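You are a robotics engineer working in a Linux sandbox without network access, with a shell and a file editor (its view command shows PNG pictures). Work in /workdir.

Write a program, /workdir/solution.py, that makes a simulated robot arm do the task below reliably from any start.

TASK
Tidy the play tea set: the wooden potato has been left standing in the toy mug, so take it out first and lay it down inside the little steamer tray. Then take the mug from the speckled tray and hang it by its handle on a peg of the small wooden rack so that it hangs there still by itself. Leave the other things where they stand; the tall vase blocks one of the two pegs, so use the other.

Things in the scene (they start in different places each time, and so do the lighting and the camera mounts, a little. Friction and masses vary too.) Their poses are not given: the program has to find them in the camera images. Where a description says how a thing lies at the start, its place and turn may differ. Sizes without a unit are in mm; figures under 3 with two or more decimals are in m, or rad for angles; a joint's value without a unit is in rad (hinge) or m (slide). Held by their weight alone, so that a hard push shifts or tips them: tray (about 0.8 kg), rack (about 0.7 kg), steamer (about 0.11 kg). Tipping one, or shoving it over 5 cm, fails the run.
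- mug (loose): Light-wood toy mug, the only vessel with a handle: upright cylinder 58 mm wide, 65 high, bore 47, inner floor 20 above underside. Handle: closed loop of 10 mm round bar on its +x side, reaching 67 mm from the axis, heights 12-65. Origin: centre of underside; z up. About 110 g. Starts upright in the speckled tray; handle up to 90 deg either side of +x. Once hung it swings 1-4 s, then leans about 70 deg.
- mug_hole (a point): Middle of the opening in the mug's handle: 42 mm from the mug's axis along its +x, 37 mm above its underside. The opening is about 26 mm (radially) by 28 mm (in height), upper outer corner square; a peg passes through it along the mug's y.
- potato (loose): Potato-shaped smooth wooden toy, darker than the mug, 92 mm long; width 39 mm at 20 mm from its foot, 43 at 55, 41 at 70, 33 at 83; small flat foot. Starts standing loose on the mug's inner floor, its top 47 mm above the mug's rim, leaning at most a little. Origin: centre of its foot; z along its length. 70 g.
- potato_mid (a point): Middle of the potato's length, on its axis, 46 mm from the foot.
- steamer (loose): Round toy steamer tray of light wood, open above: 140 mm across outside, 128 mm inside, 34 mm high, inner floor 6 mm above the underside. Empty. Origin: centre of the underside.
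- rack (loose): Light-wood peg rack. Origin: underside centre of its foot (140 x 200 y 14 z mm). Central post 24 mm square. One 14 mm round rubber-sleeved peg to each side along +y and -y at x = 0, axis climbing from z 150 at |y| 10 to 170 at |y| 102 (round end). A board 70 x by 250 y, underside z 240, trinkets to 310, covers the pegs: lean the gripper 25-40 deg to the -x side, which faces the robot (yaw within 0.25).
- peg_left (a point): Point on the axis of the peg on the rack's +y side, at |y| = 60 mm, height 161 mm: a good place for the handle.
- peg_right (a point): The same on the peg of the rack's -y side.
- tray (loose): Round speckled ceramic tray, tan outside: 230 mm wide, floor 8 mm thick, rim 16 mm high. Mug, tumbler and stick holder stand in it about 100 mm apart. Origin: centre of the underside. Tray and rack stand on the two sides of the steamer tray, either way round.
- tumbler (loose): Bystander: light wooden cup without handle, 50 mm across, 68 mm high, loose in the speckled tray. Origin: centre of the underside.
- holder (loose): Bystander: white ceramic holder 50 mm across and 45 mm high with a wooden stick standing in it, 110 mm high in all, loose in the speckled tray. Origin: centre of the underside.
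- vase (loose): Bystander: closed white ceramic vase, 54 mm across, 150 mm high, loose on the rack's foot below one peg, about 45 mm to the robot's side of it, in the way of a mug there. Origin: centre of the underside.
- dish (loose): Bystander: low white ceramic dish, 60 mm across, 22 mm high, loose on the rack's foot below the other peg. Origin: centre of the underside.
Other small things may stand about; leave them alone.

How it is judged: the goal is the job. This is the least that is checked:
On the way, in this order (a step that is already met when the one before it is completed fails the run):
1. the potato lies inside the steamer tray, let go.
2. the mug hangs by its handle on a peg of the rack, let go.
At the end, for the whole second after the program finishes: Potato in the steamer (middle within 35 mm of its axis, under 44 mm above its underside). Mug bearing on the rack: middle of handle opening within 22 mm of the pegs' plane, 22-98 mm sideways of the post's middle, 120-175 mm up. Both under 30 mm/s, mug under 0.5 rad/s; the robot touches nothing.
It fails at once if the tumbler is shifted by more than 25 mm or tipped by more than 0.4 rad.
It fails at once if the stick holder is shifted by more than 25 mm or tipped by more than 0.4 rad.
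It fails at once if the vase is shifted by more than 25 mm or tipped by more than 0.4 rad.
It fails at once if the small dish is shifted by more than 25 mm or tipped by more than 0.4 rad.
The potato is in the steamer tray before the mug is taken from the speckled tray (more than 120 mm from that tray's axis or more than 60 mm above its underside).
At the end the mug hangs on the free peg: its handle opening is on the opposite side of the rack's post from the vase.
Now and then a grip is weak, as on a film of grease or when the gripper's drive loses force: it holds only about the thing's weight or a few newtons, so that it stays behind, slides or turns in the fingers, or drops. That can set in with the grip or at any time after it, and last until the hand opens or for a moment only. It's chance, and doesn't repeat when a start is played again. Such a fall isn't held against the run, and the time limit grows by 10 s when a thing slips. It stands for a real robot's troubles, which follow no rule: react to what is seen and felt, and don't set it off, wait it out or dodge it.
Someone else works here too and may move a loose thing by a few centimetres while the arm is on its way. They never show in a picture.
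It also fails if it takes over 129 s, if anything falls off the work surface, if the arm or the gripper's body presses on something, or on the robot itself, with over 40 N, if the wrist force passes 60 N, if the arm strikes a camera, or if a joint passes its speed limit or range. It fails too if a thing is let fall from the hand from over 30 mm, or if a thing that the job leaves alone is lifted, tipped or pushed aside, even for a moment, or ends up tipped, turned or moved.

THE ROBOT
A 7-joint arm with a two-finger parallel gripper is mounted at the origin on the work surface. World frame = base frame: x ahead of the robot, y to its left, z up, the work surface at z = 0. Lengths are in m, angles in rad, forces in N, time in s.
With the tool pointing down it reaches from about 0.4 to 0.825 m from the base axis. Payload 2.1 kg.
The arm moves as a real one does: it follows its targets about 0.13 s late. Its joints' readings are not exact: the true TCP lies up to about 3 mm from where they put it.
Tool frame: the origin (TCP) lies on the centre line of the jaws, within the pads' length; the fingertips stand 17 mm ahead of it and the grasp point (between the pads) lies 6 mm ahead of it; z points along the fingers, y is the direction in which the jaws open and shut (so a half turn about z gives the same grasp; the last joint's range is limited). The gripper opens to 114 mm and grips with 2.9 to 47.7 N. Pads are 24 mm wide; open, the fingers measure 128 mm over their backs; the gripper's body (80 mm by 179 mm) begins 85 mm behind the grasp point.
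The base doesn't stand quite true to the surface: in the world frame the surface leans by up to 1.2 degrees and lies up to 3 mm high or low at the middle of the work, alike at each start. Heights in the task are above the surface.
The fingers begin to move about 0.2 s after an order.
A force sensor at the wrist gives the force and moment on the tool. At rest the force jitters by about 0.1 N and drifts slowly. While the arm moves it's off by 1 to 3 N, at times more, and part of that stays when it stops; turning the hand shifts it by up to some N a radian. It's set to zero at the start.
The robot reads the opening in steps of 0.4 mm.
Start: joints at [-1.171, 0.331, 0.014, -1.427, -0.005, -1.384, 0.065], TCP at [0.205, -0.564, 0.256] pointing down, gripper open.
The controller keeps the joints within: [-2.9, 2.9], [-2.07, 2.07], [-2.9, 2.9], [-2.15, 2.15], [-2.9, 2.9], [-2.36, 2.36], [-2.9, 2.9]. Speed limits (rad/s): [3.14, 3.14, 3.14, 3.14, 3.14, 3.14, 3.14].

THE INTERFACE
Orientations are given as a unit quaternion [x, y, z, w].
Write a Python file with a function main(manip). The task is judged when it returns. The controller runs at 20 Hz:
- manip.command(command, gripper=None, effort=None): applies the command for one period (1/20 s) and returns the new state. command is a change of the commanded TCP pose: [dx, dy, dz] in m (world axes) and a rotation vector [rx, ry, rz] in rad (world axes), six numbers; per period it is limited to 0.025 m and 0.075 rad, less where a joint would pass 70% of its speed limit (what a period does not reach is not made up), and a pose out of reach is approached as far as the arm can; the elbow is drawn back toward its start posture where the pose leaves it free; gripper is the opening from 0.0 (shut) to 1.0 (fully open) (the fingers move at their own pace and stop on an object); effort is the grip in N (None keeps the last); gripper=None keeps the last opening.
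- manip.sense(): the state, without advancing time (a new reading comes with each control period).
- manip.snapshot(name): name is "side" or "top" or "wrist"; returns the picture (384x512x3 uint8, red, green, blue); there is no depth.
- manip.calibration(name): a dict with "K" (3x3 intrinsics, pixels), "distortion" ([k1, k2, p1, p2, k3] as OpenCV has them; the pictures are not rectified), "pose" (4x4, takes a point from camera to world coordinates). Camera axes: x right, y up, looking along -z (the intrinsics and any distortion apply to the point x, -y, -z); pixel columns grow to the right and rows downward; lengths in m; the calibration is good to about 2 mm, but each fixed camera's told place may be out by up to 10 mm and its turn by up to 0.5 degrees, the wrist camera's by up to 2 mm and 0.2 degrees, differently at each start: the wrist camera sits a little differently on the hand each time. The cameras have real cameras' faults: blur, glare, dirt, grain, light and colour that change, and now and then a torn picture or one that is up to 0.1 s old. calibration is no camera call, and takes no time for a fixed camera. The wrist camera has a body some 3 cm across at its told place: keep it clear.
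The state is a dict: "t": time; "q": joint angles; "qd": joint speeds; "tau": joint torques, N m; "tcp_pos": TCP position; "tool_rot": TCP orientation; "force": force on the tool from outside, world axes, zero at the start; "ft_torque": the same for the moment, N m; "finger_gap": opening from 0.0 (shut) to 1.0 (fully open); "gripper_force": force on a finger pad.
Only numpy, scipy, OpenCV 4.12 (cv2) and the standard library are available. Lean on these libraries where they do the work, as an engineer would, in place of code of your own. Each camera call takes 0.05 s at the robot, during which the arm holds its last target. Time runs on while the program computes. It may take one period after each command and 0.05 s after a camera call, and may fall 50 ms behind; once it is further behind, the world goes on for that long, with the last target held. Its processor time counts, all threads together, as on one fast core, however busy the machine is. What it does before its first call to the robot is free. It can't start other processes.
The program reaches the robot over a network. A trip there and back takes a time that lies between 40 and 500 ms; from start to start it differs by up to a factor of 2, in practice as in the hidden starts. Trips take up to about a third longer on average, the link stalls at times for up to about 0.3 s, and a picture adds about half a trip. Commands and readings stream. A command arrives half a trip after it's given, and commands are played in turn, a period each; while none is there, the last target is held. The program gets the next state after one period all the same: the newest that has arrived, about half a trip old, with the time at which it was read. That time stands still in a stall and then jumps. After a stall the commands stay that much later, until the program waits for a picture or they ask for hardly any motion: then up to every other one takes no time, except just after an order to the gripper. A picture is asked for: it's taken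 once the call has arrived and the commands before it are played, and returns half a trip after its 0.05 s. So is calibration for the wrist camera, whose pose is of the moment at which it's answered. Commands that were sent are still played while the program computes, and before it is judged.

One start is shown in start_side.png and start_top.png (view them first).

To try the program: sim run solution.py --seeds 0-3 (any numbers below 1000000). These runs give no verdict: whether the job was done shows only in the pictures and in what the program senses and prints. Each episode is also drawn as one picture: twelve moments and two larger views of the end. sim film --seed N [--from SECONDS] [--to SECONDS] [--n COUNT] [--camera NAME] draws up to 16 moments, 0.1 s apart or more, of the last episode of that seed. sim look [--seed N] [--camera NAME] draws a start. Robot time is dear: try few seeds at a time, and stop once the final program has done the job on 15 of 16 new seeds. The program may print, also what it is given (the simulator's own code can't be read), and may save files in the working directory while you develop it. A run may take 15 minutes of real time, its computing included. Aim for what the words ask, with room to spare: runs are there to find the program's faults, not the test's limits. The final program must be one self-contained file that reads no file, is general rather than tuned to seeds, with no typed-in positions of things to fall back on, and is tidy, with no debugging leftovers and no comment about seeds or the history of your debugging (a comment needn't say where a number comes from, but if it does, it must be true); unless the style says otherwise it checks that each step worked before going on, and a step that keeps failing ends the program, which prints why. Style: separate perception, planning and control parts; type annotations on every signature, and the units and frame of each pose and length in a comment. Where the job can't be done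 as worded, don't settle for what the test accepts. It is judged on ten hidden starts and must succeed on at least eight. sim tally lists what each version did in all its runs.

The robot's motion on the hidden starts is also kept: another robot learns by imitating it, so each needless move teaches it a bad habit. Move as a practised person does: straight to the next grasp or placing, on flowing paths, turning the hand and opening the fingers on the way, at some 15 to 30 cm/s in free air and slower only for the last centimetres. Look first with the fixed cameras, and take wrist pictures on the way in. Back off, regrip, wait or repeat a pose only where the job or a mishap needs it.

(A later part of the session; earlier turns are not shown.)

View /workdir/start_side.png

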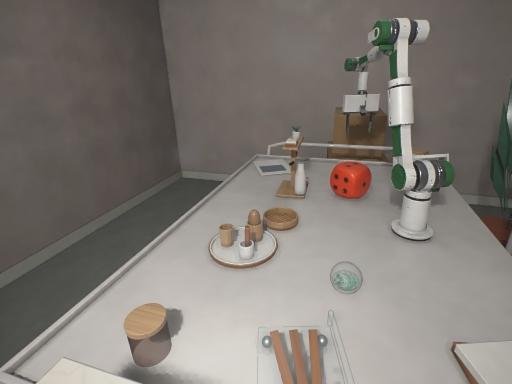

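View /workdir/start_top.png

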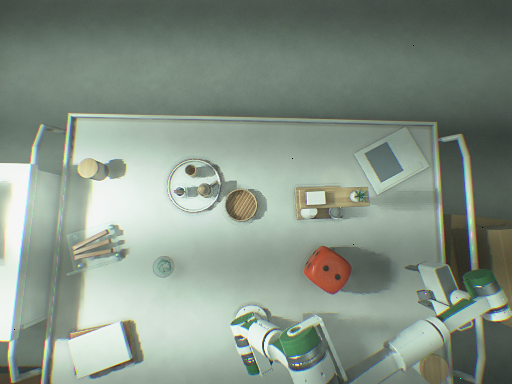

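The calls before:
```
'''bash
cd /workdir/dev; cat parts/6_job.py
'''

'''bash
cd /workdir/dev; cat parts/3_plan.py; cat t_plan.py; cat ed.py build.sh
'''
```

```text


# ======================================================================================
# The job
# ======================================================================================

POTATO_GRIP, MUG_GRIP = 20.0, 25.0  # N
TRIES = 4                           # of a step, before the program gives up

Finder = Callable[[View, Array, float, list[Placed]], Sighting]  # picture, world centre, radius (m), others


class Job:
    """The steps of the job. Each one checks its result and raises Mishap if it went wrong."""

    def __init__(self, robot: Robot) -> None:
        self.robot = robot
        self.scene, self.overview = self.first_look()
        self.corrected = False             # whether the wrist camera has checked the top camera
        self.mug_emptied = False           # whether the potato is known to be out of the mug
        self.lost_at: Array | None = None  # world point near which the thing in work went missing

    def run(self) -> None:
        """Do the two steps in order, trying each again after a mishap."""
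        for step, purpose in ((self.stow_potato, "lay the potato in the steamer"),
                              (self.hang_mug, "hang the mug")):
            for tries in itertools.count(1):
                try:
                    step()
                    break
                except Mishap as mishap:
                    print(f"Try {tries} to {purpose}: {mishap}.")
                    if tries == TRIES:
                        raise JobFailed(f"could not {purpose} in {TRIES} tries") from mishap
        print("The potato lies in the steamer and the mug hangs still on the free peg.")

    def first_look(self) -> tuple[Scene, View]:
        """The scene as the fixed cameras show it, and the top picture that it was taken from."""
        top = self.robot.first_picture
        scene, score = survey(top)
        for _ in range(2):
            if score < FAINT:
                again = self.robot.look_from("top")
                scene, score, top = max((scene, score, top), (*survey(again), again), key=lambda look: look[1])
        if score < 0.18:
            raise JobFailed("the top camera does not show tray, steamer, rack and mug")
        if abs(scene.side_evidence) < 0.2:
            scene.side_evidence += side_vase_evidence(self.robot.look_from("side"), scene)
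        return scene, top

    # ---- shared by both things ----

    def hand_in(self, view: View) -> list[Placed]:
        """The fingers, as they hide part of a wrist picture."""
        return [(fingers(self.robot.opening), self.robot.seen_from(view))]

    def see(self, find: Callable[[View], Sighting], settle: float = 0.25) -> tuple[Sighting, View]:
        """Find a thing in a wrist picture; in a second one if the first is poor."""
        view = self.robot.look(settle)
        seen = find(view), view
        if seen[0].score < FAINT + 0.05:
            view = self.robot.look(0.0)
            seen = max(seen, (find(view), view), key=lambda pair: pair[0].score)
        return seen

    def check_neighbours(self, view: View) -> None:
        """Take the places of the tumbler and the holder from a wrist picture that shows them well."""
        for name, shape in (("tumbler", TUMBLER), ("holder", HOLDER)):
            seen = find_round(view, shape, getattr(self.scene, name), 0.018, self.hand_in(view))
            if seen.score > 0.4:
                setattr(self.scene, name, seen.pose)

    def travel(self, end: Array, opening: float) -> None:
        """Take the empty hand to a world pose, setting the fingers to an `opening` (m) on the way."""
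        robot = self.robot
        things = padded(self.scene.things(), 0.0 if self.corrected else 0.012)
        room = Room(things, max(opening, robot.opening))
        if room.gap([robot.hand]) < 0.015 and robot.hand[2, 3] < 0.1:  # still among the things
            robot.move(room.lift_and_route(robot.hand, 0.045, end), opening, delay=0.35)
        elif travel_time(robot.hand, end) > 0.02:
            robot.move(room.route(robot.hand, end), opening)

    def take(self, grasp: Grasp, grip: float) -> None:
        """From the stand-off, bring the fingers round a thing and order them shut with a `grip` (N)."""
        aside = np.linalg.norm((inverse(grasp.hand) @ self.robot.hand)[:2, 3])
        lined_up = [(raised(grasp.hand, 0, 0.065), BRISK)] if aside > 0.015 else []
        self.robot.move([*lined_up, (raised(grasp.hand, 0, 0.03), BRISK), (grasp.hand, SLOW)], grasp.opening)
        self.robot.order_fingers(0.0, grip)

    def check_grip(self, grasp: Grasp) -> None:
        """The fingers have to stop at the thing's width; else they open and draw back."""
        robot = self.robot
        gap = robot.await_fingers()
        if not grasp.width - 0.009 < gap < grasp.width + 0.004:
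            robot.order_fingers(grasp.opening)
            robot.await_fingers()
            robot.move([(grasp.stand_off, BRISK)])
            if gap < 0.01:
                self.mug_emptied, self.lost_at = True, grasp.hand[:3, 3]
            raise Mishap(f"the fingers stopped at {gap * 1000:.0f} mm")

    def carry(self, legs: Sequence[Leg], width: float, name: str) -> None:
        """Move the named thing, held at a `width` (m), and stop if it leaves the fingers."""
        self.robot.move(legs, guard=self.robot.drops(width))
        self.check_held(width, name)

    def check_held(self, width: float, name: str) -> None:
        """The named thing has to keep the fingers about a `width` (m) apart."""
        if self.robot.drops(width)(self.robot.state):
            place, taken_from = self.robot.state["tcp_pos"], getattr(self.scene, name)[:3, 3]
            if np.linalg.norm((place - taken_from)[:2]) > 0.045:  # else it has stayed behind
                self.lost_at = place
            raise Mishap(f"the {name} slipped out of the fingers")

    def look_for(self, find: Finder, name: str) -> Array:
        """A lost thing's world pose: from new wood in the top picture, or else from above where it
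        went missing. The arm hides part of the table, so it moves to one side and the other if need be."""
        robot, place, best = self.robot, self.lost_at, best_of([])
        self.lost_at = None
        robot.settle(0.6)
        for swing in np.sign(place[1]) * np.array([0.0, -0.45, 0.4]):
            top = robot.look_from("top").keep_new_wood(self.overview)
            far = find(top, standing(*WORK_CENTRE)[:3, 3], WORK_REACH[1], [])
            if far.score > FAINT and (swing or np.linalg.norm((far.pose[:3, 3] - place)[:2]) > 0.06):
                return far.pose
            over = apply(turn(swing * Z), place)
            self.travel(plan_lookout(self.scene, over, POTATO_OPENING), POTATO_OPENING)
            view = robot.look()
            self.check_neighbours(view)
            steamer = find_round(view, STEAMER, self.scene.steamer, 0.05, self.hand_in(view))
            if steamer.score > SURE:
                self.scene.steamer = steamer.pose
            best = best_of([best, find(view, over, 0.25, self.hand_in(view))])
            if best.score > SURE:
                break
        if best.score < FAINT:
            raise JobFailed(f"the {name} is nowhere to be seen")
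        return best.pose

    # ---- the potato ----

    def find_full_mug(self, view: View, others: list[Placed]) -> Sighting:
        """Find the mug near where it was, and the potato in it; the sighting is the potato's."""
        mug = find_mug(view, self.scene, FULL_MUG_BODY, self.scene.mug[:3, 3], 0.06, others)
        if mug.score < FAINT:  # the top camera may have taken the tumbler for it
            mug = find_mug(view, self.scene, FULL_MUG_BODY, self.scene.mug[:3, 3], 0.14, others)
            if mug.score < SURE:
                return best_of([])
        self.scene.move_mug(mug.pose)
        potato = find_potato_in_mug(view, mug.pose, others)
        return Sighting(potato.pose, min(potato.score, mug.score + 0.05))

    def find_lost_potato(self, view: View, centre: Array, radius: float, others: list[Placed]) -> Sighting:
        """Find the potato within `radius` (m) of a world point. An empty mug looks much like
        a full one, so the mug is tried last, and not at all once it was felt to be empty."""
        loose = find_loose_potato(view, self.scene, centre, radius, others)
        if loose.score > SURE or self.mug_emptied or not is_close(view, self.scene.mug):
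            return loose
        inside = self.find_full_mug(view, others)
        return best_of([loose, Sighting(inside.pose, min(inside.score, SURE))])

    def approach_potato(self) -> Grasp:
        """Go to the stand-off before the potato and find it from there."""
        robot, scene = self.robot, self.scene

        def find(view: View) -> Sighting:
            others = self.hand_in(view)
            if not self.corrected:
                tray = find_round(view, TRAY, scene.tray, 0.03, others)
                if tray.score > FAINT:
                    scene.correct(tray.pose)
                    self.corrected = True
            if scene.potato_in_mug():
                return self.find_full_mug(view, others)
            mug = find_mug(view, scene, MUG_BODY, scene.mug[:3, 3], 0.03, others)
            if mug.score > SURE:
                scene.mug = mug.pose
            return find_loose_potato(view, scene, apply(scene.potato, POTATO_MID), 0.06, others)

        grasp = plan_potato_grasp(scene, robot.hand)
        for _ in range(TRIES):
            self.travel(grasp.stand_off, grasp.opening)
            seen, view = self.see(find)
            if seen.score < FAINT:
                self.lost_at = apply(scene.potato, POTATO_MID)
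                raise Mishap("the potato is not where it was")
            scene.potato = seen.pose
            self.check_neighbours(view)
            grasp = plan_potato_grasp(scene, robot.hand)
            if travel_time(robot.hand, grasp.stand_off) < 0.25:
                return grasp
        raise Mishap("the potato does not stay put")

    def stow_potato(self) -> None:
        """Take the potato from wherever it is and lay it in the steamer."""
        scene = self.scene
        if self.lost_at is not None:
            scene.potato = self.look_for(self.find_lost_potato, "potato")
            if scene.potato_lies_in_steamer():
                return
        grasp = self.approach_potato()
        if scene.potato_lies_in_steamer():
            return
        self.take(grasp, POTATO_GRIP)
        held = gripped_potato(grasp, scene.potato)
        lay = plan_lay(scene, raised(grasp.hand, 0.07), held)
        room = Room(scene.things("potato"), grasp.width, (POTATO, held))
        legs = room.lift_and_route(grasp.hand, 0.065, raised(lay, LAY_STAND_OFF))
        self.check_grip(grasp)
        self.carry(legs, grasp.width, "potato")
        self.mug_emptied = True
        self.lay_down(held, grasp.width)

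    def potato_in_hand(self, view: View, held: Array) -> Array:
        """The potato's pose in the tool frame, from a wrist picture; a turn has to show in a second one."""
        for again in (False, True):
            view = self.robot.look(0.0) if again else view
            hand = self.robot.seen_from(view)
            seen = find_potato_in_hand(view, hand, held, self.hand_in(view))
            if seen.score > FAINT and (again or not has_turned(held, inverse(hand) @ seen.pose)):
                return inverse(hand) @ seen.pose
        return held

    def lay_down(self, held: Array, width: float) -> None:
        """From above the steamer, lay the potato, `held` at a `width` (m), in it and let go."""
        robot, scene = self.robot, self.scene
        turns = 0  # of the potato in the fingers; one that keeps turning is put in as it hangs
        for _ in range(TRIES):
            steamer, view = self.see(lambda view: find_round(
                view, STEAMER, scene.steamer, 0.06, [*self.hand_in(view), (POTATO, robot.seen_from(view) @ held)]))
            self.check_held(width, "potato")
            if steamer.score < FAINT:
                scene.steamer = survey_steamer(robot.look_from("top")).pose
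            else:
                scene.steamer = steamer.pose
            before, held = held, self.potato_in_hand(view, held)
            turns += has_turned(before, held)
            # The pose of a potato that has turned is less well known, so it is let go a little higher.
            lay = raised(plan_lay(scene, robot.hand, held, turns < 2), 0.005 if turns else 0.0)
            above = raised(lay, LAY_STAND_OFF)
            if steamer.score >= FAINT and travel_time(robot.hand, above) < 0.25:
                break
            self.carry(Room(scene.things("potato"), width, (POTATO, held)).route(robot.hand, above),
                       width, "potato")
        else:
            raise JobFailed("the potato can't be lined up with the steamer")
        aside = np.linalg.norm((above - robot.hand)[:2, 3])
        lined_up = [(raised(lay, 0.05), BRISK)] if aside > 0.01 else []
        self.carry([*lined_up, (raised(lay, 0.02), BRISK), (lay, SLOW)], width, "potato")
        robot.order_fingers(lay_opening(held))
        robot.hold(0.45)
        scene.potato = lay @ held
        was_level = abs(scene.potato[2, 2]) < 0.5
        view = robot.look(0.0)
        seen = find_laid_potato(view, scene, self.hand_in(view))
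        if seen.score > FAINT:
            scene.potato = seen.pose
        if not (was_level and seen.score > FAINT and scene.potato_lies_in_steamer()):
            self.lost_at = scene.steamer[:3, 3]
            raise Mishap("the potato is not seen to lie in the steamer")

    # ---- the mug ----

    def approach_mug(self) -> Grasp:
        """Go to the stand-off before the mug and find it from there."""
        robot, scene = self.robot, self.scene
        grasp = plan_mug_grasp(scene, robot.hand)
        for _ in range(TRIES):
            self.travel(grasp.stand_off, grasp.opening)
            seen, view = self.see(lambda view: find_loose_mug(view, scene, scene.mug[:3, 3], 0.06,
                                                              self.hand_in(view)))
            if seen.score < FAINT:
                self.lost_at = scene.mug[:3, 3]
                raise Mishap("the mug is not where it was")
            scene.mug = seen.pose
            self.check_neighbours(view)
            grasp = plan_mug_grasp(scene, robot.hand)
            if travel_time(robot.hand, grasp.stand_off) < 0.35:
                return grasp
        raise Mishap("the mug does not stay put")

    def set_down(self, held: Array) -> None:
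        """Put the held mug on a bare part of the table, let go and draw back."""
        robot, scene = self.robot, self.scene
        self.carry(plan_set_down(scene, robot.hand, held, find_bare_places(self.overview)), MUG_WIDTH, "mug")
        scene.mug = raised(robot.hand @ held, -SET_GAP)
        robot.order_fingers(MUG_OPENING)
        robot.hold(0.4)
        robot.move([(raised(robot.hand, 0, 0.06), BRISK)])

    def hang_mug(self) -> None:
        """Take the mug from wherever it is, if need be by way of a fresh grip, and hang it up."""
        robot, scene = self.robot, self.scene
        if self.lost_at is not None:
            scene.mug = self.look_for(lambda view, *where: find_loose_mug(view, scene, *where), "mug")
        for _ in range(3):
            grasp = self.approach_mug()
            self.take(grasp, MUG_GRIP)
            held = gripped_mug(grasp, scene.mug)
            if fit_to_hang(held):
                break
            self.check_grip(grasp)
            self.set_down(held)
        else:
            raise Mishap("the mug can't be grasped so as to hang it")
        room = Room(scene.things("mug"), MUG_WIDTH, (MUG, held))
        legs = room.lift_and_route(robot.hand, 0.035, self.rack_view(held))
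        self.check_grip(grasp)
        self.carry(legs, MUG_WIDTH, "mug")
        self.let_hang(self.thread(held))

    def rack_view(self, held: Array) -> Array:
        """World pose of the hand for the picture of the free peg."""
        entry = plan_hanging(self.scene, held).entry
        return plan_rack_view(self.scene, held, entry, self.robot.camera("wrist", self.robot.mount))

    def find_held_mug(self, view: View, held: Array) -> Sighting:
        """Find the mug between the fingers in a wrist picture."""
        self.check_held(MUG_WIDTH, "mug")
        return find_mug_in_hand(view, self.robot.seen_from(view), held,
                                [*self.hand_in(view), (RACK, self.scene.rack)])

    def check_mug_sits(self, gripped: Array) -> tuple[Array, View]:
        """The mug's pose in the tool frame, from a new picture. If it has slipped from where it
        was `gripped`, the grip is not to be trusted, so it is put down for a fresh one."""
        seen, view = self.see(lambda view: self.find_held_mug(view, gripped), 0.4)
        held = inverse(self.robot.seen_from(view)) @ seen.pose
        if mug_apart(gripped, held) > 0.009 or gripped[:3, 0] @ held[:3, 0] < np.cos(0.2):
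            self.set_down(held)
            raise Mishap("the mug slipped in the fingers and was put down")
        return held, view

    def thread(self, gripped: Array) -> Hanging:
        """From the pose that shows the free peg, slide the handle of the mug, `gripped` at this pose
        in the tool frame, onto it."""
        robot, scene = self.robot, self.scene
        for _ in range(TRIES):
            held, view = self.check_mug_sits(gripped)
            located = self.locate_peg(view, held)
            room = Room(scene.things("mug"), MUG_WIDTH, (MUG, held))
            if located:
                hanging, outward = plan_hanging(scene, held), scene.free_side * scene.rack[:3, 1]
                legs = [*room.route(robot.hand, hanging.entry, 0.015, BRISK),
                        (hanging.through, SLOW), (hanging.seated, SLOW)]
                arrived = robot.move(legs, guard=robot.feels(outward))
                if self.handle_is_on(robot.look(0.0 if arrived else 0.25), held):
                    return hanging
                print("The handle is not on the peg; drawing back to look again.")
                if (hanging.entry - robot.hand)[:3, 3] @ outward > 0:
                    robot.move([(hanging.entry, SLOW)])
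            self.carry(room.route(robot.hand, self.rack_view(held), 0.02, BRISK), MUG_WIDTH, "mug")
        raise JobFailed("the handle can't be brought onto the peg")

    def locate_peg(self, view: View, held: Array) -> bool:
        """Take the rack's pose from a wrist picture; False if another look is needed."""
        scene = self.scene
        others = [*self.hand_in(view), (MUG, self.robot.seen_from(view) @ held)]
        rack = find_rack(view, scene, others)
        if rack.score < FAINT:
            return False
        scene.rack = rack.pose
        if vase_blocks(view, scene, others):
            print("The vase blocks this peg after all; going to the other.")
            scene.side_evidence = -scene.free_side
            return False
        return True

    def handle_is_on(self, view: View, held: Array) -> bool:
        """Whether a picture shows the peg well through the handle, or the mug is gone from the fingers."""
        robot, scene = self.robot, self.scene
        if robot.drops(MUG_WIDTH)(robot.state):
            return True  # the look at the hanging mug will tell where it went
        seen = self.find_held_mug(view, held)
        mug = seen.pose if seen.score > FAINT else robot.seen_from(view) @ held
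        rack = find_rack(view, scene, [*self.hand_in(view), (MUG, mug)])
        if rack.score > FAINT:
            scene.rack = rack.pose
        return peg_through_handle(scene, mug, 0.085)

    def let_hang(self, hanging: Hanging) -> None:
        """Let go, draw back, and watch until the mug hangs still."""
        robot, scene = self.robot, self.scene
        robot.order_fingers(MUG_OPENING)
        robot.hold(0.3)
        robot.move([(hanging.away, BRISK)])
        robot.settle(2.0)
        before, misses = None, 0
        for _ in range(10):
            view = robot.look(0.0)
            seen = find_hanging_mug(view, scene, self.hand_in(view))
            if seen.score > FAINT and peg_through_handle(scene, seen.pose):
                if before is not None and image_shift(before, view, MUG, seen.pose) < 0.8:
                    return
            elif (misses := misses + 1) == 4:
                break
            before = view
        self.lost_at = apply(scene.rack, np.array([-0.08, scene.free_side * 0.08, 0.0]))
        raise Mishap("the mug is not seen to hang still on the peg")


def main(manip: Any) -> None:
    """Do the job, or print why it can't be done."""
    try:
        Job(Robot(manip)).run()
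    except JobFailed as failure:
        print(f"Stopped: {failure}.")
```

```text


# ======================================================================================
# Planning: hand paths that the arm can reach and that keep clear of the things
# ======================================================================================

PERIOD = 0.05                                     # s between commands
FULL_OPENING = 0.114                              # m between the pads
CAMERA_PLACE = np.array([0.083, -0.025, -0.162])  # tool frame (m), for keeping it clear
FAST, BRISK, SLOW = 0.27, 0.14, 0.055             # m/s: free air, near things, the last centimetres
TURN_RATE, JOINT_RATE = 1.15, 1.5                 # rad/s of the hand and of any joint


def attitude(yaw: float, lean: float, roll: float = 0.0) -> Array:
    """Hand pose at the world origin, fingers down and tool x at azimuth `yaw`, then leant
    by `lean` (positive: fingertips toward that azimuth) and rolled about it (all rad)."""
    return poses_of(np.array([[0, 0, 0, yaw, roll, -lean]]))[0]


def poses_of(rows: Array) -> Array:
    """Hand poses from rows of world x, y, z (m) and Z-X-Y Euler angles from fingers-down (rad)."""
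    poses = np.tile(np.eye(4), (len(rows), 1, 1))
    poses[:, :3, :3] = Rotation.from_euler("ZXY", rows[:, 3:]).as_matrix() * [1, -1, -1]
    poses[:, :3, 3] = rows[:, :3]
    return poses


def rows_of(poses: Array) -> Array:
    """The rows (n, 6; m and rad) that `poses_of` takes to these hand poses."""
    return np.hstack([poses[:, :3, 3], Rotation.from_matrix(poses[:, :3, :3] * [1, -1, -1]).as_euler("ZXY")])


def row_of(pose: Array) -> Array:
    """`rows_of` for one hand pose."""
    return rows_of(pose[None])[0]


def putting(hand: Array, point: Array, place: Array) -> Array:
    """The hand pose, turned like `hand`, that has a tool-frame `point` at the world `place`."""
    return shift(*(place - apply(hand, point))) @ hand


def raised(hand: Array, up: float, back: float = 0.0) -> Array:
    """The hand pose moved `up` along world z and `back` along the fingers (m)."""
    return shift(0, 0, up) @ hand @ shift(0, 0, -back)


START_JOINTS = np.array([-1.171, 0.331, 0.014, -1.427, -0.005, -1.384, 0.065])  # rad
# The arm, fitted to its own readings: each joint's axis and place (m) in the frame of the one
# before, and the TCP's place in the last.
AXES = np.array([Z, Y, Z, -Y, Z, -Y, Z])
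LINKS = np.array([(0, 0, 0), (0, 0.0664, 0.2136), (0, 0, 0), (0, -0.0674, 0.475), (0, 0, 0),
                  (0, -0.036, 0.4516), (0, 0, 0), (0, 0, 0.3232)])
POSTURE_PULL = 0.025 * np.array([0, 1, 1, 1, 1, 1, 0])  # per period, of the way back to the start


def forward(q: Array) -> tuple[Array, Array]:
    """The hand's pose at joint angles (rad), and the 6x7 Jacobian there (world axes)."""
    rotation, place, axes, places = np.eye(3), np.zeros(3), [], []
    for link, axis, angle in zip(LINKS, AXES, q):
        place = place + rotation @ link
        axes.append(rotation @ axis)
        places.append(place)
        rotation = rotation @ cv2.Rodrigues(axis * angle)[0]
    hand = shift(*(place + rotation @ LINKS[7]))
    hand[:3, :3] = rotation * [-1, -1, 1]
    return hand, np.hstack([np.cross(axes, hand[:3, 3] - places), axes]).T


def twist(start: Array, end: Array) -> Array:
    """The shift (m) and rotation vector (rad), in world axes, from one pose to another."""
    return np.r_[end[:3, 3] - start[:3, 3], Rotation.from_matrix(end[:3, :3] @ start[:3, :3].T).as_rotvec()]


def joint_speeds(q: Array, hands: Array) -> Array:
    """The fastest joint's speed (rad/s) at each pose after the first, as the controller would
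    drive the arm from joint angles `q`: least joint motion, and a pull toward the start posture."""
    speeds = []
    for hand in hands:
        pose, jacobian = forward(q)
        pull = POSTURE_PULL * (START_JOINTS - q)
        step = pull + np.linalg.lstsq(jacobian, twist(pose, hand) - jacobian @ pull, rcond=1e-3)[0]
        speeds.append(np.abs(step).max() / PERIOD)
        q = q + step
    return np.array(speeds[1:])


def joint_angles(hands: Array) -> Array:
    """Joint angles (n, 7; rad) for hand poses, with the elbow up and joint 3 at zero."""
    shoulder, upper_arm, forearm, tool = LINKS[[1, 3, 5, 7], 2]
    wrist_offset = -LINKS[5, 1]

    def angle_about(axis: Array, first: Array, second: Array) -> Array:
        return np.arctan2(np.sum(np.cross(first, second) * axis, 1), np.sum(first * second, 1))

    fingers = hands[:, :3, 2]
    wrist_axis = np.zeros_like(fingers)
    for _ in range(4):
        x, y, z = (hands[:, :3, 3] - tool * fingers + wrist_offset * wrist_axis - shoulder * Z).T
        q1, span = np.arctan2(y, x), np.sqrt(x * x + y * y + z * z)
        bend = np.arccos(np.clip((span ** 2 - upper_arm ** 2 - forearm ** 2)
                                 / (2 * upper_arm * forearm), -1, 1))
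        q2 = np.arccos(z / span) - np.arctan2(forearm * np.sin(bend), upper_arm + forearm * np.cos(bend))
        out, up = np.sin(q2 + bend), np.cos(q2 + bend)
        fore = np.column_stack([out * np.cos(q1), out * np.sin(q1), up])
        wrist_axis = unit(np.cross(fore, fingers))
    elbow_axis = np.column_stack([-np.sin(q1), np.cos(q1), 0 * q1])
    return np.column_stack([q1, q2, 0 * q1, -bend, angle_about(fore, elbow_axis, wrist_axis),
                            -angle_about(wrist_axis, fore, fingers),
                            angle_about(fingers, wrist_axis, -hands[:, :3, 1])])


def reach_margin(hands: Array) -> Array:
    """For each hand pose, how far (rad) the joints are inside their ranges and from straight."""
    q = np.abs(joint_angles(hands))
    return np.minimum(np.min([2.8, 2.0, 1.0, 2.135, 2.8, 2.3, 2.8] - q, axis=1),
                      np.min(q[:, [3, 5]] - [0.4, 0.3], axis=1))


def ball(centre: Array, radius: float) -> Array:
    """Points on a sphere (m)."""
    directions = np.array([d for d in itertools.product((-1.0, 0.0, 1.0), repeat=3) if any(d)])
    return centre + radius * unit(directions)


def spaced_out(points: Array, cell: float) -> Array:
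    """One point for each cube of side `cell` (m)."""
    return points[np.unique(np.floor(points / cell) @ [1, 1000, 1000000], return_index=True)[1]]


HAND_POINTS = np.vstack([  # tool frame (m): the gripper's body, camera, last link, wrist joint
    box((-0.040, -0.0895, -0.170), (0.040, 0.0895, -0.079), False, 0.008).points,
    list(itertools.product((-0.040, -0.013, 0.013, 0.040), np.linspace(-0.0895, 0.0895, 7), (-0.14, -0.11, -0.079))),
    ball(CAMERA_PLACE, 0.020), ball(-0.215 * Z, 0.050), ball(-0.323 * Z, 0.095)])

Leg = tuple[Array, float]  # the hand pose to go to, and the speed (m/s) on the way there


def row_time(step: Array, speed: float = FAST) -> Any:
    """Time (s) that changes of the hand's row (..., 6) take."""
    return np.maximum(np.linalg.norm(step[..., :3], axis=-1) / speed,
                      np.linalg.norm(step[..., 3:], axis=-1) / TURN_RATE)


def travel_time(start: Array, end: Array) -> float:
    """Time (s) from one hand pose straight to another."""
    return float(row_time(row_of(end) - row_of(start)))


def between(start: Array, end: Array, count: int) -> Array:
    """Hand poses evenly spaced from one to another, both included."""
    return poses_of(np.linspace(row_of(start), row_of(end), count))


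def trajectory(start: Array, legs: Sequence[Leg]) -> Array:
    """Hand poses, one a period, along straight legs with rounded corners and soft ends."""
    corners = rows_of(np.array([start, *(end for end, _ in legs)]))
    rows = np.vstack([corners[0], *(np.linspace(a, b, 9)[1:] for a, b in zip(corners, corners[1:]))])
    steps = np.maximum(row_time(np.diff(rows, axis=0), np.repeat([speed for _, speed in legs], 8)),
                       np.abs(np.diff(joint_angles(poses_of(rows)), axis=0)).max(axis=1) / JOINT_RATE)
    times = np.r_[0, np.cumsum(steps + 1e-6)]
    ticks = np.arange(-4, np.ceil(times[-1] / PERIOD) + 5) * PERIOD
    samples = np.column_stack([np.interp(ticks, times, column) for column in rows.T])
    for width in (7, 3):
        samples = uniform_filter1d(samples, width, axis=0, mode="nearest")
    return poses_of(samples[1:])


def paced(q: Array, start: Array, hands: Array) -> Array:
    """The poses, slowed down wherever the controller would drop motion to spare a joint."""
    rows = rows_of(np.array([start, *hands]))
    for _ in range(4):
        speeds = joint_speeds(q, poses_of(rows))
        if speeds.max() < 1.15 * JOINT_RATE:
            break
        stretch = uniform_filter1d(maximum_filter1d(np.clip(speeds / JOINT_RATE, 1, 1.6), 17), 9)
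        times = np.r_[0, np.cumsum(stretch)]
        ticks = np.linspace(0, times[-1], int(np.ceil(times[-1])) + 1)
        rows = np.column_stack([np.interp(ticks, times, column) for column in rows.T])
    return poses_of(rows[1:])


def cheapest_bend(costs: Array, ups: Array, outs: Array) -> Array:
    """The (up, out) offset (m) at each station of a path that starts and ends at zero offset and
    has the least sum of `costs` (station, up, out) and squared steps; by dynamic programming."""
    up_steps, out_steps = ((values[:, None] - values) ** 2 for values in (ups, outs))
    totals = [ups[:, None] ** 2 + outs ** 2 + costs[0]]
    for cost in costs[1:]:
        spread = np.min(totals[-1][None] + up_steps[..., None], axis=1)
        totals.append(np.min(spread[:, None] + out_steps, axis=2) + cost)
    path = [(0.0, 0.0)]
    for total in reversed(totals):
        i, j = np.unravel_index(np.argmin(total + (ups[:, None] - path[-1][0]) ** 2
                                          + (outs - path[-1][1]) ** 2), total.shape)
        path.append((ups[i], outs[j]))
    return np.array([*path, (0.0, 0.0)])[::-1]


class Room:
    """What the hand has to keep clear of, with its fingers at one or more `openings` (m) and maybe
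    a `load` (a held shape and its pose in the tool frame)."""

    def __init__(self, things: Sequence[Placed], openings: float | Array, load: Placed | None = None) -> None:
        self.things = things
        carried = [] if load is None else [spaced_out(apply(load[1], load[0].points), 0.005)]
        self.points = np.vstack([HAND_POINTS, *(fingers(gap).points for gap in np.atleast_1d(openings)),
                                 *carried])  # tool frame
        self.few_points = spaced_out(self.points, 0.025)

    def gaps(self, hands: Array, points: Array) -> Array:
        """For each hand pose, the least distance (m) from tool-frame points to things and table."""
        world = (points @ hands[:, :3, :3].transpose(0, 2, 1) + hands[:, None, :3, 3]).astype(np.float32)
        gaps = world[..., 2] - surface_height(world[..., 0], world[..., 1])
        for shape, pose in self.things:
            centre, half = shape.bounds
            extent = (np.abs(pose[:3, :3]) @ half + 0.05).astype(np.float32)
            inside = np.abs(world - apply(pose, centre).astype(np.float32)) < extent
            near = inside[..., 0] & inside[..., 1] & inside[..., 2]
            gaps[near] = np.minimum(gaps[near], shape.distance(apply(inverse(pose), world[near])))
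        return np.minimum(gaps.min(axis=1), 0.05)

    def gap(self, hands: Iterable[Array]) -> float:
        """Least clearance (m) over some hand poses; -1 if one is out of reach."""
        hands = np.array(list(hands))
        return float(self.gaps(hands, self.points).min()) if reach_margin(hands).min() >= 0 else -1.0

    def lift_and_route(self, start: Array, least: float, end: Array) -> list[Leg]:
        """Legs that rise by `least` (m), and on until there is room to move off, and then go to `end`.
        Under an overhang they draw back along the fingers as they rise."""
        low, toward = raised(start, least - 0.005), shift(*(0.04 * unit((end - start)[:3, 3] * [1, 1, 0])))
        tightest = min(self.gap([low]), 0.004) - 0.001

        def candidates() -> Iterable[tuple[Array, float]]:
            for back, height in itertools.product((0.0, 0.04, 0.08), np.arange(least, 0.14, 0.02)):
                hand = raised(start, height, back)
                squeeze = max(tightest - self.gap(between(low, hand, 4)[1:]), 0.0)
                yield hand, self.gap([hand, toward @ hand]) - 10 * squeeze

        lifted = first_clear(candidates(), 0.022, -0.03, "no room to lift the hand")
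        return [(low, BRISK), (lifted, FAST), *self.route(lifted, end)]

    def route(self, start: Array, end: Array, margin: float = 0.03, speed: float = FAST) -> list[Leg]:
        """Legs through free air that keep about `margin` (m) clear, or what the ends allow:
        straight if there is room, else bent over or round the things."""
        first, last = row_of(start), row_of(end)
        at_ends = self.gaps(np.array([start, end]), self.points)

        def lack(rows: Array, gaps: Array, extra: float) -> Array:
            from_ends = [gap + 0.05 * row_time(rows - row) for gap, row in zip(at_ends, (first, last))]
            return np.minimum(margin, np.minimum(*from_ends)) + extra - gaps

        def judged(legs: list[Leg]) -> tuple[list[Leg], float]:
            hands = trajectory(start, legs)[::2]
            if reach_margin(hands).min() < min(0.0, reach_margin(start[None])[0] - 0.005):
                return legs, -1.0
            return legs, -float(lack(rows_of(hands), self.gaps(hands, self.points), 0.0).max())

        def candidates() -> Iterable[tuple[list[Leg], float]]:
            yield judged([(end, speed)])
            share = np.linspace(0, 1, int(row_time(last - first) / 0.13) + 5)
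            outward = unit((first + last)[:3] * [1, 1, 0])
            ups, outs = np.linspace(0, 0.24, 49), np.linspace(-0.16, 0.16, 65)
            lattice = np.zeros((7, 9, 6))
            lattice[..., :3] = ups[::8, None, None] * Z + outs[::8, None] * outward
            # Near the base only an upright hand is in reach, so the lean may have to come late.
            for lateness in (1, 2.5, 0.5):
                line = first + np.outer(share, last - first)
                line[:, 4:] = first[4:] + np.outer(share ** lateness, (last - first)[4:])
                nodes = (line[1:-1, None, None] + lattice).reshape(-1, 6)
                hands = poses_of(nodes)
                gaps, overreach = self.gaps(hands, self.few_points), 0.4 * (0.02 - reach_margin(hands))
                for extra in (0.0, 0.008, 0.016):  # rounding the corners uses up some clearance
                    coarse = np.maximum(lack(nodes, gaps, extra), overreach).reshape(-1, 7, 9)
                    costs = 60 * np.maximum(zoom(coarse, (1, 49 / 7, 65 / 9), order=1), 0) ** 2
                    bend = cheapest_bend(costs, ups, outs)
                    rows = line + np.hstack([bend[:, :1] * Z + bend[:, 1:] * outward, 0 * line[:, 3:]])
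                    yield judged([(hand, speed) for hand in poses_of(rows[1:])])

        return first_clear(candidates(), -0.2 * margin, -0.5 * margin, "no free path for the arm")


def first_clear(candidates: Iterable[tuple[Any, float]], wanted: float, least: float, why: str) -> Any:
    """The first candidate with the wanted clearance (m), else the clearest if it has the least."""
    best, best_gap = None, least
    for candidate, gap in candidates:
        if gap >= wanted:
            return candidate
        if gap > best_gap:
            best, best_gap = candidate, gap
    if best is None:
        raise JobFailed(why)
    return best
from util import *
L=pickle.load(open('dev/data/scenes2.pkl','rb')); D=pickle.load(open('dev/data/p0_1.pkl','rb')); start=tcp(D['s'])
tv=S.View(D['top'][1],cam(D['top'][0]),False); clut=S.find_clutter(tv)
def T(s,legs,room):
    tr=S.trajectory(s,legs); g=room.gaps(tr,room.points); return f'{len(tr)*.05:.1f}s/g{g[6:].min()*1000:.0f}/z{tr[:,2,3].max()*100:.0f}'
sel=[L[int(k)] for k in sys.argv[2:]] if sys.argv[1]=='only' else L[int(sys.argv[1])::int(sys.argv[2])]
for i,d,_ in sel:
    d=dict(d); d['clutter']=clut; sc=S.Scene(**d); side=sc.free_side; o=[]; t=time.process_time()
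    try:
        G=S.plan_potato_grasp(sc,start); g=G.hand; so=S.raised(g,0,.085); rm=S.Room(S.padded(sc.things(),.012),.114); r=rm.route(start,so); o+=[f'gy{S.row_of(g)[3]:.1f} {T(start,r,rm)}']
        held=S.gripped_potato(G,sc.potato); lay=S.plan_lay(sc,S.raised(g,.07),held); rm=S.Room(sc.things('potato'),.043,(S.POTATO,held)); r=rm.lift_and_route(g,.065,S.raised(lay,.075))
        o+=[f'ly{S.row_of(lay)[3]:.1f}/{np.degrees(S.row_of(lay)[5]):.0f} {T(g,r,rm)}']; sc.potato=lay@held
        G=S.plan_mug_grasp(sc,lay); g,op=G.hand,G.opening; rm=S.Room(sc.things(),op); r=rm.lift_and_route(lay,.045,S.raised(g,0,.085)); o+=[f'mug{np.degrees(S.row_of(g)[5]):.0f},{op} {T(lay,r,rm)}']
        held=S.gripped_mug(G,sc.mug); h=S.plan_hanging(sc,held); o+=[f'hang{np.degrees(S.row_of(h.entry)[4:]).round()}']
        v=S.plan_rack_view(sc,held,h.entry,cam(WC,HE)); o+=[f'view{(sc.rack[:3,:3].T@(v-h.entry)[:3,3]*100).round()}{np.degrees(S.row_of(v)-S.row_of(h.entry))[3:].round()}']
        rm=S.Room(sc.things('mug'),.058,(S.MUG,held)); r=rm.lift_and_route(g,.035,v); o+=[T(g,r,rm)]; r=rm.route(v,h.entry,.015,.14); o+=[T(v,r,rm)]
    except S.JobFailed as e: o+=['FAIL '+str(e)]
    print(i,sc.rack[:2,3].round(2),side,*o,f'cpu{time.process_time()-t:.1f}',flush=True)
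def sub(f,a,b):
    f='/workdir/dev/parts/'+f if '/' not in f else f
    s=open(f).read(); assert s.count(a)==1,(f,a,s.count(a)); open(f,'w').write(s.replace(a,b))
def cut(f,a,b,new):
    f='/workdir/dev/parts/'+f
    s=open(f).read(); i=s.index(a); j=len(s) if b is None else s.index(b,i); open(f,'w').write(s[:i]+new+s[j:])
H,P,SC,PL,PJ,C,J='0_head.py','1_percep.py','2_scene.py','3_plan.py','4_planjob.py','5_control.py','6_job.py'
cd /workdir/dev; cat parts/*.py > sol.py; cat sol.py harness.py > run.py
```

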